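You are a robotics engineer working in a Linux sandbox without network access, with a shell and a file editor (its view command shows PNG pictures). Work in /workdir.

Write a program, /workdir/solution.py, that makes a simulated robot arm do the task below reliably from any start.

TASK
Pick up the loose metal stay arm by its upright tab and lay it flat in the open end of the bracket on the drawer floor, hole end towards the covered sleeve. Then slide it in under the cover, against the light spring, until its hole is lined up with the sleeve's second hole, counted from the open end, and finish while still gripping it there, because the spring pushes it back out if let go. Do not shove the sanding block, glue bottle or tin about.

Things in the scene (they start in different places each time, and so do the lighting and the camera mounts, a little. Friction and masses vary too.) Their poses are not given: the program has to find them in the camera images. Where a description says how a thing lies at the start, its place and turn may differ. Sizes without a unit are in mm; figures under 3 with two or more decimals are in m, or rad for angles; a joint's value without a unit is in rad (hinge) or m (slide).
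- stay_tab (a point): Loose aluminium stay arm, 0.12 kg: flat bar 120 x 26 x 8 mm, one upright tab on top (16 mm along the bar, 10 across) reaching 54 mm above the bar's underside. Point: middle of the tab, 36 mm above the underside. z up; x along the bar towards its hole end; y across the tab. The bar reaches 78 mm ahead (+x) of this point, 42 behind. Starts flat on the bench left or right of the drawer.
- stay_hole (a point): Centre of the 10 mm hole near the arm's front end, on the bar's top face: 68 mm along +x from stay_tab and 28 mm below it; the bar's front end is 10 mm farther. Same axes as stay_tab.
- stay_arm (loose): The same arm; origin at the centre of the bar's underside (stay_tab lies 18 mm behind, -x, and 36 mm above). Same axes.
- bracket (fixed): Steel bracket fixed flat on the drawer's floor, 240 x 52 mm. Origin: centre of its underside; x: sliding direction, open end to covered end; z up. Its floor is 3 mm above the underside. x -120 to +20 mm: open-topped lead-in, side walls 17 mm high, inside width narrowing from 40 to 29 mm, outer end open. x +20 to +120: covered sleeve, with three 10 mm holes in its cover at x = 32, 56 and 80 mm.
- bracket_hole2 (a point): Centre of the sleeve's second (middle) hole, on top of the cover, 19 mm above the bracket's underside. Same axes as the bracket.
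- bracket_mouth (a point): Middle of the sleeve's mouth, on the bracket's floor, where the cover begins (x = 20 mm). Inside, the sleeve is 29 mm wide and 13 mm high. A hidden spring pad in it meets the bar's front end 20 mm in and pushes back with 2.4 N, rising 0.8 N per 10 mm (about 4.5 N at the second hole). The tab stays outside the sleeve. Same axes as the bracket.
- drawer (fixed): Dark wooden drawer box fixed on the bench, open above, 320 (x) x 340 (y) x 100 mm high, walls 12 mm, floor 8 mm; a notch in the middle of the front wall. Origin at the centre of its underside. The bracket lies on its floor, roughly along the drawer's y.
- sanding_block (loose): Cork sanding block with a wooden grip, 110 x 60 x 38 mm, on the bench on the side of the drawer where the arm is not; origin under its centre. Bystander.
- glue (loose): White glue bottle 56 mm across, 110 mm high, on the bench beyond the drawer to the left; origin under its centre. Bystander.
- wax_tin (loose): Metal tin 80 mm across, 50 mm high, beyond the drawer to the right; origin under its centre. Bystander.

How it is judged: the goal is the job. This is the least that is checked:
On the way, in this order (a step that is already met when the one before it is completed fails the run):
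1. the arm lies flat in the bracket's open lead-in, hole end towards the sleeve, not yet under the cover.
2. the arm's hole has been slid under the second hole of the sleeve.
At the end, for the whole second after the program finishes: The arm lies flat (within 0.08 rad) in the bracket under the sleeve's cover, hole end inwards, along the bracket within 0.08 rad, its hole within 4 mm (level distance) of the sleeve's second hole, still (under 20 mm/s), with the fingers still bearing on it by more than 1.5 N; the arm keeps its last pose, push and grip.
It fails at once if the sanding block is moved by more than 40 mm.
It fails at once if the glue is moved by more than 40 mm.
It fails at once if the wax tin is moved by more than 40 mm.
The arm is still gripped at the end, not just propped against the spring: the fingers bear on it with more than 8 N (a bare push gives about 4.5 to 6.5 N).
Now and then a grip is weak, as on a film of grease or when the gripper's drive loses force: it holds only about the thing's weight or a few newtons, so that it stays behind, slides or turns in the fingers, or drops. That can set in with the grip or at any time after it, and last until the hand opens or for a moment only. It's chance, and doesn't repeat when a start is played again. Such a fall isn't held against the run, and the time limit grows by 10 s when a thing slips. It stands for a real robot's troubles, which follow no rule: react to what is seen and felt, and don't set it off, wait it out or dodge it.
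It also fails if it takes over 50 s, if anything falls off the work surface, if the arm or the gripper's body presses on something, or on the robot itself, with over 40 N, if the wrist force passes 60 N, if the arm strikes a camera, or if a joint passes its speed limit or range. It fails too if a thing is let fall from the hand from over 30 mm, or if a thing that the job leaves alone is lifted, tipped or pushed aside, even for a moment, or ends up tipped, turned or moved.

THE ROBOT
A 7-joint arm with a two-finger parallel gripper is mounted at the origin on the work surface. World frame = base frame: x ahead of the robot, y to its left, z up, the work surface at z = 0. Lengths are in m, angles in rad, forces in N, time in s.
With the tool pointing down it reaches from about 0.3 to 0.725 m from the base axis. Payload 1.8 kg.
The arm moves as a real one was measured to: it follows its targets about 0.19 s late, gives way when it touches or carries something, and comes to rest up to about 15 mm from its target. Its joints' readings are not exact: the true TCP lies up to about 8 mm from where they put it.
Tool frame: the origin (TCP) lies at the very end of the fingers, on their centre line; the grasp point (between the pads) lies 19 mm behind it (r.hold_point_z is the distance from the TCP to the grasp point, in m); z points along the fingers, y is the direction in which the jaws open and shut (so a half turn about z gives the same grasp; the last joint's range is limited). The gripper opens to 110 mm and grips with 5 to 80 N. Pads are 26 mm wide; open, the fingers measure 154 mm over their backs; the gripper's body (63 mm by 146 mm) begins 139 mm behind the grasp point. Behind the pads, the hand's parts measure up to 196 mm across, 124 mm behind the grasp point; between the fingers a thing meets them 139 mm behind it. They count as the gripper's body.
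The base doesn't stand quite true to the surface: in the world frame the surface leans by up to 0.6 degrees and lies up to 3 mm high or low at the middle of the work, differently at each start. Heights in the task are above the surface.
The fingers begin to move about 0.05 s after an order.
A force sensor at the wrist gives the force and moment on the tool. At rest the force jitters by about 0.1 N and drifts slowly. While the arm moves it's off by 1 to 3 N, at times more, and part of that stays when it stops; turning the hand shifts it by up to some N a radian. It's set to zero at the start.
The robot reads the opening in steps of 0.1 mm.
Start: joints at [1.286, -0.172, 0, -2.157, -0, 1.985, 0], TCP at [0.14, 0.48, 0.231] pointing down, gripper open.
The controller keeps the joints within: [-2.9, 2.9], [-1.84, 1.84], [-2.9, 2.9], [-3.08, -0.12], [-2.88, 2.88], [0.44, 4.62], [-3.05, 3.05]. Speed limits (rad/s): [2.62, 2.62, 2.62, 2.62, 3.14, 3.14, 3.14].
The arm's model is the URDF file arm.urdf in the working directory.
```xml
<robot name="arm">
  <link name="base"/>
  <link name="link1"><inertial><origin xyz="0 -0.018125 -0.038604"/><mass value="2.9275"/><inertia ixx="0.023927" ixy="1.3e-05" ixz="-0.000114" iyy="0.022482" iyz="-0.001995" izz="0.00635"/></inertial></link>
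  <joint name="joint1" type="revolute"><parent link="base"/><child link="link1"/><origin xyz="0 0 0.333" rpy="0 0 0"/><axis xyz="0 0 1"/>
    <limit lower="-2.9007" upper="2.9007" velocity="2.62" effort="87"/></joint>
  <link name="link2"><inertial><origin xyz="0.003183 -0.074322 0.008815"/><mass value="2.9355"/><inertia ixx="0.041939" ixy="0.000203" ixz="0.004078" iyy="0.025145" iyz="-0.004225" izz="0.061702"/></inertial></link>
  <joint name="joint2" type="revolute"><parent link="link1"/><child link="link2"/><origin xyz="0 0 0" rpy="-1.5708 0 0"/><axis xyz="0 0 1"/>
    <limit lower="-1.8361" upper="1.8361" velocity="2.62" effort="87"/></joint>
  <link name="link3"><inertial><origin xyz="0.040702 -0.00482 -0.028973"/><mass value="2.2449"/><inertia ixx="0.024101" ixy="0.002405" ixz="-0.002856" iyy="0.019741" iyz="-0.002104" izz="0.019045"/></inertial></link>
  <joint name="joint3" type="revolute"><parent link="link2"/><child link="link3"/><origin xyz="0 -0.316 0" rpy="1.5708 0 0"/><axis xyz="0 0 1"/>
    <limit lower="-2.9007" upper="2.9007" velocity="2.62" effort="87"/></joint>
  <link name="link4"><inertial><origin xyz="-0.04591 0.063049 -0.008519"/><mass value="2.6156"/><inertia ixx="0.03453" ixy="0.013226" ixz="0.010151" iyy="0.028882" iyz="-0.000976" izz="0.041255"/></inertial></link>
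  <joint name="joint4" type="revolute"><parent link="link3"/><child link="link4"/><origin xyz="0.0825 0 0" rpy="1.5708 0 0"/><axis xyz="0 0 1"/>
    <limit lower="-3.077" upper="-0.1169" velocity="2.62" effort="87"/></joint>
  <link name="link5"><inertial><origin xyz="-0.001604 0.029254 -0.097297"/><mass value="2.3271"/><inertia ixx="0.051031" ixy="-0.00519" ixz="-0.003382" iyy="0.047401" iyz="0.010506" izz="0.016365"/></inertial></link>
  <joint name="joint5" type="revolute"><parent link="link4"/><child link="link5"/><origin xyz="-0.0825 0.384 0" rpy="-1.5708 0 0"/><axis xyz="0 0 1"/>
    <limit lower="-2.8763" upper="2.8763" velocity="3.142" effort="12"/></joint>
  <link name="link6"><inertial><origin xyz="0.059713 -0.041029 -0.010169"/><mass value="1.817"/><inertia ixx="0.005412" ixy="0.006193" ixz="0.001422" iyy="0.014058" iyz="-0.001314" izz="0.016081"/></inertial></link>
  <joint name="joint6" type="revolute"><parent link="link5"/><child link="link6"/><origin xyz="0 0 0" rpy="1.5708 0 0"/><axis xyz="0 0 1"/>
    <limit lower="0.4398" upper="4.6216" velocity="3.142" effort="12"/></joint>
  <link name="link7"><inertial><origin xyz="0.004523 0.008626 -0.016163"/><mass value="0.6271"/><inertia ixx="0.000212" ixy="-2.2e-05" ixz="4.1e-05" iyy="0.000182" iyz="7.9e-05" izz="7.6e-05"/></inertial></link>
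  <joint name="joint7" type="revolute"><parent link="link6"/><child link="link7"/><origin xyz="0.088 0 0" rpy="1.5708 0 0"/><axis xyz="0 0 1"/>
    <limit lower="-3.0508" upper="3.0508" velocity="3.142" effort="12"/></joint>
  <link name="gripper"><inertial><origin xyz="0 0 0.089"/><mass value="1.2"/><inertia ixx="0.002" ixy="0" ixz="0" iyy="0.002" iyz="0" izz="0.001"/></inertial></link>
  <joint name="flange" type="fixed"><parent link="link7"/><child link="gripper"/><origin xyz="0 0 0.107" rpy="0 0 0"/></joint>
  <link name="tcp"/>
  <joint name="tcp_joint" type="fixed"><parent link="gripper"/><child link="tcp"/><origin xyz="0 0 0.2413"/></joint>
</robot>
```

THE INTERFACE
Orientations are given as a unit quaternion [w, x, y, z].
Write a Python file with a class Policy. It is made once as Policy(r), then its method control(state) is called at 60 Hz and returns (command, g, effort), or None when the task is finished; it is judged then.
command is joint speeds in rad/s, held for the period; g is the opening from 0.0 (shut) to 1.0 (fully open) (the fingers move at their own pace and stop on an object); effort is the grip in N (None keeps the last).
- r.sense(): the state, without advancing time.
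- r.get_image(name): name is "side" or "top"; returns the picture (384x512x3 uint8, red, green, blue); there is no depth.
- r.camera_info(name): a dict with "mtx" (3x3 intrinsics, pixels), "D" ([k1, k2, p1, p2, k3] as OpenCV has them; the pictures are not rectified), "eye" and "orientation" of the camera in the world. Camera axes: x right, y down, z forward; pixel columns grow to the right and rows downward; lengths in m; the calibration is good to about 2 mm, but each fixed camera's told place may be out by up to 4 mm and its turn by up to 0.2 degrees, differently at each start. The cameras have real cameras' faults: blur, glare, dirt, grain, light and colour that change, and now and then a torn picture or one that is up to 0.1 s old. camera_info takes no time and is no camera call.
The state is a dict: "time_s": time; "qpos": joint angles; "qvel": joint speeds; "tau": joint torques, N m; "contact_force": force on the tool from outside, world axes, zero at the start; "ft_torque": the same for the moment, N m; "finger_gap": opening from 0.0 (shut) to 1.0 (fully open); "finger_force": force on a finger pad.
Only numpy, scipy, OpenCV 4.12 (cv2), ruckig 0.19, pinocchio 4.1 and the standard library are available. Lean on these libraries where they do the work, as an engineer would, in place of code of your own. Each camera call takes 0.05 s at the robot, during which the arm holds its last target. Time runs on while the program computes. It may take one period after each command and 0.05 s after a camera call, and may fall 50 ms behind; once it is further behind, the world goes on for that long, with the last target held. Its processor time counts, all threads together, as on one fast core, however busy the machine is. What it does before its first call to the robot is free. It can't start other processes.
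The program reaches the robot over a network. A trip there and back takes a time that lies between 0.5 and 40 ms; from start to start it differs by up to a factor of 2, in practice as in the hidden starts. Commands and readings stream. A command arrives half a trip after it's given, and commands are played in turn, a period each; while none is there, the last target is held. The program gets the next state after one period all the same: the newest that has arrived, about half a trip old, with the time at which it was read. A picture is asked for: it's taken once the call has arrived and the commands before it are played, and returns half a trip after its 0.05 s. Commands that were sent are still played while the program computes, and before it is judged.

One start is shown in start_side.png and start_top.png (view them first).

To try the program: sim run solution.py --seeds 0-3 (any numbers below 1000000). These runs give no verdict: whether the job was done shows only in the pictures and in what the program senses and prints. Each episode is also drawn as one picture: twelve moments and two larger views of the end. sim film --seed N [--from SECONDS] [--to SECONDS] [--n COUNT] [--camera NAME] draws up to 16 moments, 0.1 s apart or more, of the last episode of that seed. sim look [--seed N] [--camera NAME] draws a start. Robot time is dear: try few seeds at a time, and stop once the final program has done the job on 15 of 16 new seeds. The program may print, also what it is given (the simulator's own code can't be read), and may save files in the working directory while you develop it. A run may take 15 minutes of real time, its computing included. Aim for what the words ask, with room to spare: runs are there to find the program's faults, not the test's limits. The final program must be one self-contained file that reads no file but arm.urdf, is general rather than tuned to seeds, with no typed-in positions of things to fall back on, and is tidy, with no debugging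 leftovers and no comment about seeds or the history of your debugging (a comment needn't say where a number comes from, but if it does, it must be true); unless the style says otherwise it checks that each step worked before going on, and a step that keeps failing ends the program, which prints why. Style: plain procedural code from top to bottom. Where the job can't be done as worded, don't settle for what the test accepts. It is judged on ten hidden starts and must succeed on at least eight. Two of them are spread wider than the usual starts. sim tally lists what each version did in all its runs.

```bash
cd /workdir; ls -la; sim --help; nproc; python3 -c "import matplotlib; print(matplotlib.__version__)"
```

View /workdir/start_side.png

View /workdir/start_top.png

```text
total 516
drwxr-xr-x  3 agent agent   4096 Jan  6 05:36 .
drwxr-xr-x 23 root  root    4096 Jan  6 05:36 ..
-rw-r--r--  1 agent agent   3548 Jan  1  1970 arm.urdf
drwxr-xr-x  2 agent agent   4096 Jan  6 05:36 pics
-rw-r--r--  1 agent agent 226792 Jan  1  1970 start_side.png
-rw-r--r--  1 agent agent 281067 Jan  1  1970 start_top.png
usage: sim [-h] {run,look,film,tally} ...

positional arguments:
  {run,look,film,tally}

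options:
  -h, --help            show this help message and exit
4
Traceback (most recent call last):
  File "<string>", line 1, in <module>
    import matplotlib; print(matplotlib.__version__)
    ^^^^^^^^^^^^^^^^^
ModuleNotFoundError: No module named 'matplotlib'
```

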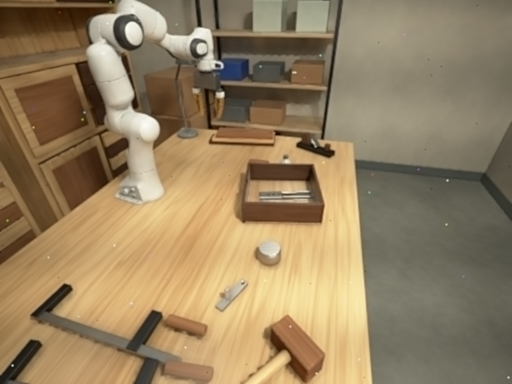

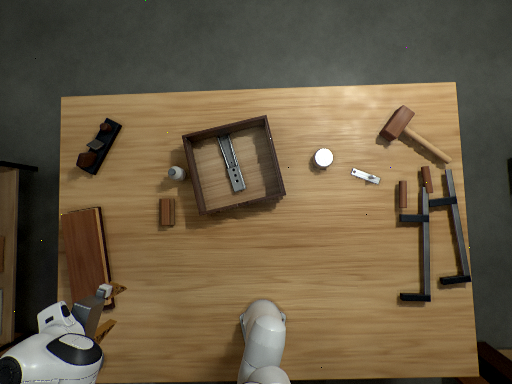

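```bash
cd /workdir; ls pics; for c in run look film tally; do sim $c --help; done; sim tally; python3 -c "
import cv2,numpy,scipy,pinocchio,ruckig;print(cv2.__version__,numpy.__version__,scipy.__version__)
a=cv2.imread('start_top.png');b=cv2.imread('start_side.png')
cv2.imwrite('z1.png',cv2.resize(a[100:240,150:400],None,fx=5,fy=5,interpolation=cv2.INTER_CUBIC))
cv2.imwrite('z2.png',cv2.resize(b[140:320,190:350],None,fx=6,fy=6,interpolation=cv2.INTER_CUBIC))"
```

View /workdir/z1.png

View /workdir/z2.png

```text
usage: sim run [-h] [--seeds SEEDS] [--film] program

positional arguments:
  program

options:
  -h, --help     show this help message and exit
  --seeds SEEDS
  --film
usage: sim look [-h] [--seed SEED] [--camera CAMERA]

options:
  -h, --help       show this help message and exit
  --seed SEED
  --camera CAMERA
usage: sim film [-h] [--seed SEED] [--from START] [--to STOP] [--n N]
                [--camera CAMERA]

options:
  -h, --help       show this help message and exit
  --seed SEED
  --from START
  --to STOP
  --n N
  --camera CAMERA
usage: sim tally [-h] [program]

positional arguments:
  program

options:
  -h, --help  show this help message and exit
no runs yet
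4.12.0 2.3.5 1.16.1
```

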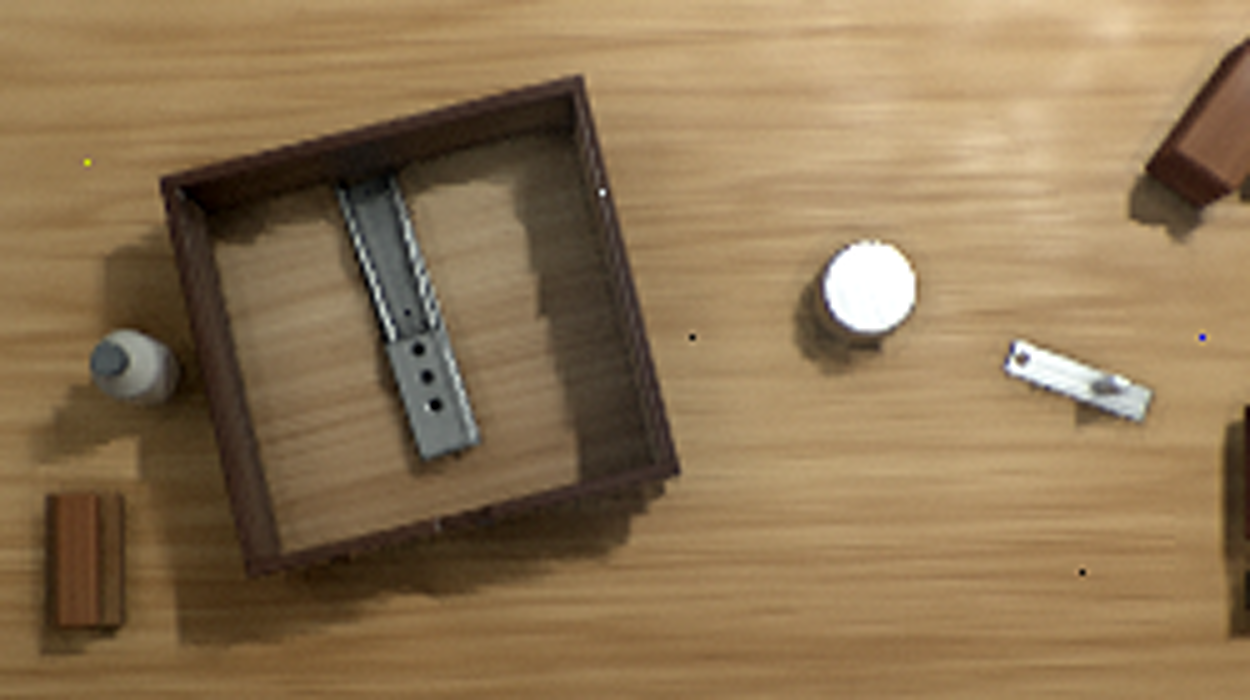

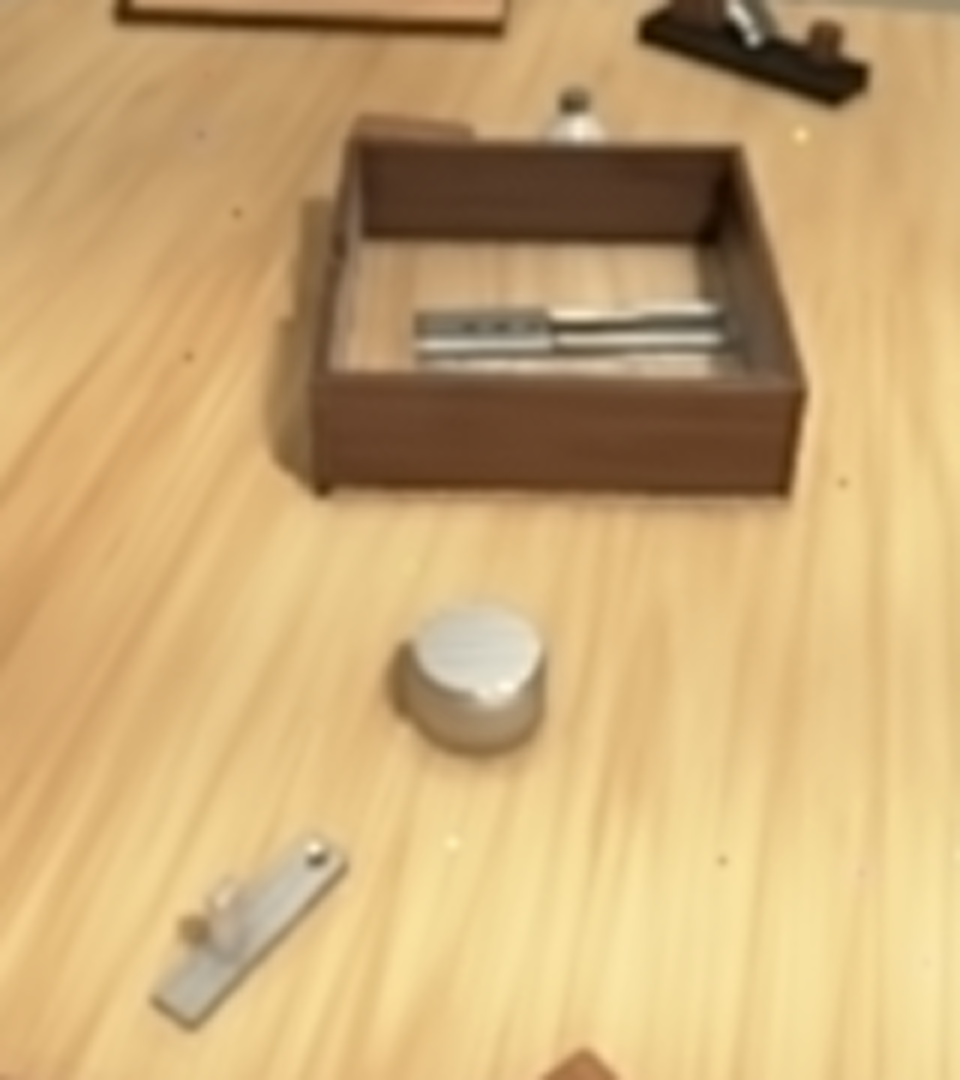

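```bash
cd /workdir; mkdir -p d; cat > grab.py <<'E'
import numpy as np, pickle, time, os
class Policy:
    def __init__(s,r):
        s.r=r
        print([a for a in dir(r) if not a.startswith('_')], r.hold_point_z)
        st=r.sense(); print(st)
        D={'st':st}
        for c in('top','side'):
            D[c+'_info']=r.camera_info(c); print(D[c+'_info'])
            D[c]=[r.get_image(c) for i in range(5)]
        print(r.sense()['time_s'])
        pickle.dump(D,open('d/g_%d.pkl'%time.time_ns(),'wb'))
    def control(s,st): return None
E
time sim run grab.py --seeds 0-7; ls d pics; sim tally
```

```text
seed 0: ran (1.81 s)
  peaks (forces smoothed over 0.04 s; joint_speed as a share of its limit): {'wrist_N': 0.03, 'joint_speed': 0.0}
  printed:
    ['PlanningError', 'camera_info', 'get_image', 'hold_point_z', 'sense'] 0.0189
    {'time_s': 0.0, 'qpos': array([ 1.28594244e+00, -1.72439448e-01, -1.84236188e-04, -2.15579386e+00,
           -1.05745640e-07,  1.98534707e+00,  6.97099672e-06]), 'qvel': array([-6.63275392e-04, -1.24085804e-04, -6.35327490e-04,  1.86717833e-05,
            2.53546170e-04,  9.77492997e-04,  9.73263377e-06]), 'tau': array([ -0.07236717, -26.85936181,  -0.17496106,  24.86694627,
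             0.73156935,   2.5568849 ,   0.0284078 ]), 'contact_force': array([0., 0., 0.]), 'ft_torque': array([-0.00238163, -0.00154053, -0.00358236]), 'finger_force': 0.0, 'finger_gap': 0.9995294117647059}
    {'mtx': array([[293.384,   0.   , 256.524],
           [  0.   , 293.432, 185.292],
           [  0.   ,   0.   ,   1.   ]]), 'D': array([-3.283e-02,  3.659e-02, -2.300e-04,  3.000e-05, -1.260e-02]), 'eye': array([ 0.44645626, -0.02838034,  1.19157337]), 'orientation': array([ 0.03374723, -0.7042005 ,  0.70849486, -0.03158832])}
    {'mtx': array([[279.75466667,   0.        , 256.57733333],
           [  0.        , 279.584     , 195.42533333],
           [  0.        ,   0.        ,   1.        ]]), 'D': array([0., 0., 0., 0., 0.]), 'eye': array([ 0.76168933, -0.94204379,  0.69409261]), 'orientation': array([-0.46637816,  0.87716486,  0.10332745, -0.0489557 ])}
    0.5083
seed 1: ran (1.82 s)
  peaks (forces smoothed over 0.04 s; joint_speed as a share of its limit): {'wrist_N': 0.04, 'joint_speed': 0.0}
  printed:
    ['PlanningError', 'camera_info', 'get_image', 'hold_point_z', 'sense'] 0.0189
    {'time_s': 0.0, 'qpos': array([ 1.28596685e+00, -1.72426587e-01, -1.46562660e-04, -2.15579535e+00,
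            1.06821069e-06,  1.98536425e+00, -2.09827721e-06]), 'qvel': array([-0.00061362,  0.0002307 ,  0.0005759 ,  0.00041531,  0.00038404,
           -0.00017603,  0.00017798]), 'tau': array([ -0.24207706, -26.56093572,  -0.3563636 ,  24.9878561 ,
             0.77526158,   2.60429438,   0.02817215]), 'contact_force': array([0., 0., 0.]), 'ft_torque': array([ 0.0035351 , -0.00808816,  0.00239296]), 'finger_force': 0.0, 'finger_gap': 0.9995294117647059}
    {'mtx': array([[293.384,   0.   , 256.524],
           [  0.   , 293.432, 185.292],
           [  0.   ,   0.   ,   1.   ]]), 'D': array([-3.283e-02,  3.659e-02, -2.300e-04,  3.000e-05, -1.260e-02]), 'eye': array([ 0.44125812, -0.01126579,  1.21236397]), 'orientation': array([ 0.03306269, -0.69915492,  0.71343254, -0.0332154 ])}
    {'mtx': array([[279.75466667,   0.        , 256.57733333],
           [  0.        , 279.584     , 195.42533333],
           [  0.        ,   0.        ,   1.        ]]), 'D': array([0., 0., 0., 0., 0.]), 'eye': array([ 0.76696234, -0.92323975,  0.7093434 ]), 'orientation': array([-0.45752504,  0.88290903,  0.08556299, -0.06181788])}
    0.5167
seed 2: ran (1.82 s)
  peaks (forces smoothed over 0.04 s; joint_speed as a share of its limit): {'wrist_N': 0.03, 'joint_speed': 0.0}
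  printed:
    ['PlanningError', 'camera_info', 'get_image', 'hold_point_z', 'sense'] 0.0189
    {'time_s': 0.0, 'qpos': array([ 1.28595108e+00, -1.72437055e-01, -2.02741026e-04, -2.15579503e+00,
           -3.73899544e-06,  1.98536258e+00,  1.18256504e-06]), 'qvel': array([ 6.28632261e-04, -2.59152949e-04, -6.56724668e-05, -1.25428117e-03,
            3.45241789e-05, -1.66627500e-04,  1.89237432e-04]), 'tau': array([ -0.03034422, -26.90918498,  -0.1827323 ,  24.8541264 ,
             0.74947165,   2.55501281,  -0.03462049]), 'contact_force': array([0., 0., 0.]), 'ft_torque': array([ 0.0008903 ,  0.00464477, -0.00252972]), 'finger_force': 0.0, 'finger_gap': 0.9995294117647059}
    {'mtx': array([[293.384,   0.   , 256.524],
           [  0.   , 293.432, 185.292],
           [  0.   ,   0.   ,   1.   ]]), 'D': array([-3.283e-02,  3.659e-02, -2.300e-04,  3.000e-05, -1.260e-02]), 'eye': array([ 0.43875792, -0.00244348,  1.2139907 ]), 'orientation': array([-0.02802924,  0.71178745, -0.70060951,  0.0414645 ])}
    {'mtx': array([[279.75466667,   0.        , 256.57733333],
           [  0.        , 279.584     , 195.42533333],
           [  0.        ,   0.        ,   1.        ]]), 'D': array([0., 0., 0., 0., 0.]), 'eye': array([ 0.75552177, -0.92598588,  0.7256529 ]), 'orientation': array([-0.44873007,  0.88669783,  0.10244061, -0.04375148])}
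    0.5167
seed 3: ran (1.82 s)
  peaks (forces smoothed over 0.04 s; joint_speed as a share of its limit): {'wrist_N': 0.04, 'joint_speed': 0.0}
  printed:
    ['PlanningError', 'camera_info', 'get_image', 'hold_point_z', 'sense'] 0.0189
    {'time_s': 0.0, 'qpos': array([ 1.28593176e+00, -1.72437119e-01, -2.96881272e-04, -2.15579593e+00,
            7.40934184e-06,  1.98535642e+00,  2.26365589e-06]), 'qvel': array([-3.39343903e-05,  6.38226242e-04, -1.03206681e-04, -7.24789972e-04,
           -1.01987013e-04, -7.98766773e-04,  3.44504970e-04]), 'tau': array([  0.28204119, -26.83675401,   0.14665112,  24.81107595,
             0.7643111 ,   2.59337353,   0.03756802]), 'contact_force': array([0., 0., 0.]), 'ft_torque': array([-0.00235277, -0.00327077, -0.00500157]), 'finger_force': 0.0, 'finger_gap': 0.9995294117647059}
    {'mtx': array([[293.384,   0.   , 256.524],
           [  0.   , 293.432, 185.292],
           [  0.   ,   0.   ,   1.   ]]), 'D': array([-3.283e-02,  3.659e-02, -2.300e-04,  3.000e-05, -1.260e-02]), 'eye': array([ 0.44210462, -0.01443671,  1.21268248]), 'orientation': array([-0.03198067,  0.7146234 , -0.69841064,  0.02265399])}
    {'mtx': array([[279.75466667,   0.        , 256.57733333],
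           [  0.        , 279.584     , 195.42533333],
           [  0.        ,   0.        ,   1.        ]]), 'D': array([0., 0., 0., 0., 0.]), 'eye': array([ 0.73426569, -0.91822794,  0.69332366]), 'orientation': array([-0.46156298,  0.87976518,  0.10465822, -0.04493878])}
    0.5167
seed 4: ran (1.81 s)
  peaks (forces smoothed over 0.04 s; joint_speed as a share of its limit): {'wrist_N': 0.03, 'joint_speed': 0.0}
  printed:
    ['PlanningError', 'camera_info', 'get_image', 'hold_point_z', 'sense'] 0.0189
    {'time_s': 0.0, 'qpos': array([ 1.28595894e+00, -1.72426114e-01, -1.60517510e-04, -2.15578830e+00,
            1.95957691e-06,  1.98536204e+00, -7.33108219e-06]), 'qvel': array([-1.51519333e-04, -1.10547964e-05, -3.63758590e-04,  4.04030724e-04,
            1.51118591e-05, -3.21911614e-04,  9.44774001e-05]), 'tau': array([ -0.15568628, -26.64739296,  -0.34699873,  24.93238125,
             0.71632465,   2.66387632,  -0.04830051]), 'contact_force': array([0., 0., 0.]), 'ft_torque': array([ 0.00929001, -0.00667247,  0.00997641]), 'finger_force': 0.0, 'finger_gap': 0.9995294117647059}
    {'mtx': array([[293.384,   0.   , 256.524],
           [  0.   , 293.432, 185.292],
           [  0.   ,   0.   ,   1.   ]]), 'D': array([-3.283e-02,  3.659e-02, -2.300e-04,  3.000e-05, -1.260e-02]), 'eye': array([ 0.43902244, -0.02259376,  1.21950663]), 'orientation': array([-0.03988341,  0.71065901, -0.70174457,  0.03045713])}
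    {'mtx': array([[279.75466667,   0.        , 256.57733333],
           [  0.        , 279.584     , 195.42533333],
           [  0.        ,   0.        ,   1.        ]]), 'D': array([0., 0., 0., 0., 0.]), 'eye': array([ 0.78108564, -0.94879916,  0.72853818]), 'orientation': array([-0.45928161,  0.87821836,  0.11732103, -0.06347202])}
    0.5083
seed 5: ran (1.82 s)
  peaks (forces smoothed over 0.04 s; joint_speed as a share of its limit): {'wrist_N': 0.03, 'joint_speed': 0.0}
  printed:
    ['PlanningError', 'camera_info', 'get_image', 'hold_point_z', 'sense'] 0.0189
    {'time_s': 0.0, 'qpos': array([ 1.28595079e+00, -1.72442762e-01, -1.82786018e-04, -2.15580238e+00,
            2.93083275e-06,  1.98535051e+00, -8.63729663e-06]), 'qvel': array([-0.00033997, -0.00049387,  0.00019318, -0.00043613,  0.00018921,
           -0.00131605, -0.0001329 ]), 'tau': array([ -0.05045982, -27.00064572,  -0.19724247,  24.76721657,
             0.70659228,   2.53739703,   0.05242722]), 'contact_force': array([0., 0., 0.]), 'ft_torque': array([-0.00078511,  0.0021015 ,  0.00336872]), 'finger_force': 0.0, 'finger_gap': 0.9995294117647059}
    {'mtx': array([[293.384,   0.   , 256.524],
           [  0.   , 293.432, 185.292],
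           [  0.   ,   0.   ,   1.   ]]), 'D': array([-3.283e-02,  3.659e-02, -2.300e-04,  3.000e-05, -1.260e-02]), 'eye': array([ 0.4403556 , -0.00976751,  1.20216555]), 'orientation': array([ 0.02748099, -0.70130374,  0.71151341, -0.03415444])}
    {'mtx': array([[279.75466667,   0.        , 256.57733333],
           [  0.        , 279.584     , 195.42533333],
           [  0.        ,   0.        ,   1.        ]]), 'D': array([0., 0., 0., 0., 0.]), 'eye': array([ 0.74533852, -0.93284946,  0.70634356]), 'orientation': array([-0.46640447,  0.87856718,  0.0859856 , -0.05650719])}
    0.5167
seed 6: ran (1.81 s)
  peaks (forces smoothed over 0.04 s; joint_speed as a share of its limit): {'wrist_N': 0.03, 'joint_speed': 0.0}
  printed:
    ['PlanningError', 'camera_info', 'get_image', 'hold_point_z', 'sense'] 0.0189
    {'time_s': 0.0, 'qpos': array([ 1.28596018e+00, -1.72434721e-01, -1.49331358e-04, -2.15579441e+00,
           -5.24582450e-06,  1.98536502e+00, -7.99681709e-07]), 'qvel': array([-1.43516179e-04,  8.36219015e-06,  2.56235206e-04,  9.63433834e-05,
            2.45610962e-04, -3.72084988e-04, -2.08633554e-05]), 'tau': array([-1.65562611e-01, -2.66383168e+01, -3.63641418e-01,  2.49130828e+01,
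            6.75355790e-01,  2.60800285e+00, -1.23404671e-02]), 'contact_force': array([0., 0., 0.]), 'ft_torque': array([0.00408708, 0.00148733, 0.00189562]), 'finger_force': 0.0, 'finger_gap': 0.9995294117647059}
    {'mtx': array([[293.384,   0.   , 256.524],
           [  0.   , 293.432, 185.292],
           [  0.   ,   0.   ,   1.   ]]), 'D': array([-3.283e-02,  3.659e-02, -2.300e-04,  3.000e-05, -1.260e-02]), 'eye': array([ 0.47677606, -0.02802851,  1.20681551]), 'orientation': array([-0.02439289,  0.71089798, -0.70246332,  0.02396546])}
    {'mtx': array([[279.75466667,   0.        , 256.57733333],
           [  0.        , 279.584     , 195.42533333],
           [  0.        ,   0.        ,   1.        ]]), 'D': array([0., 0., 0., 0., 0.]), 'eye': array([ 0.76759235, -0.94071308,  0.70752891]), 'orientation': array([-0.46811362,  0.87417227,  0.11800701, -0.05260057])}
    0.5083
seed 7: ran (1.81 s)
  peaks (forces smoothed over 0.04 s; joint_speed as a share of its limit): {'wrist_N': 0.05, 'joint_speed': 0.0}
  printed:
    ['PlanningError', 'camera_info', 'get_image', 'hold_point_z', 'sense'] 0.0189
    {'time_s': 0.0, 'qpos': array([ 1.28593765e+00, -1.72439031e-01, -2.31782631e-04, -2.15580509e+00,
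            2.25083920e-06,  1.98535177e+00, -1.12956664e-06]), 'qvel': array([-8.24967353e-06, -1.60185217e-04,  5.22136217e-04, -8.81848474e-04,
            7.91921479e-05,  3.41151867e-04,  1.03342604e-04]), 'tau': array([  0.16147438, -27.00639135,  -0.13320824,  24.90602148,
             0.72097917,   2.4824835 ,   0.03209286]), 'contact_force': array([0., 0., 0.]), 'ft_torque': array([-0.00498899,  0.00334105,  0.00905113]), 'finger_force': 0.0, 'finger_gap': 0.9995294117647059}
    {'mtx': array([[293.384,   0.   , 256.524],
           [  0.   , 293.432, 185.292],
           [  0.   ,   0.   ,   1.   ]]), 'D': array([-3.283e-02,  3.659e-02, -2.300e-04,  3.000e-05, -1.260e-02]), 'eye': array([ 0.42291655, -0.03000888,  1.19584513]), 'orientation': array([-0.04645629,  0.71576337, -0.69614911,  0.03001725])}
    {'mtx': array([[279.75466667,   0.        , 256.57733333],
           [  0.        , 279.584     , 195.42533333],
           [  0.        ,   0.        ,   1.        ]]), 'D': array([0., 0., 0., 0., 0.]), 'eye': array([ 0.74027807, -0.94933336,  0.71058516]), 'orientation': array([-0.46032114,  0.88175403,  0.0867737 , -0.05553917])}
    0.5083
8 run
d:
g_1799213844035103513.pkl
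g_1799213844109442876.pkl
g_1799213844281640490.pkl
g_1799213844556667296.pkl
g_1799213850056312720.pkl
g_1799213850428793656.pkl
g_1799213850798514611.pkl
g_1799213850898467912.pkl

pics:
version 1, grab.py: 8 runs, on seeds 0-7; peak wrist force 0 N, highest fall 0 mm, largest shift of a thing to be left alone 0 mm
The program as it stands hasn't run.

real	0m13.495s
user	0m0.037s
sys	0m0.000s
```

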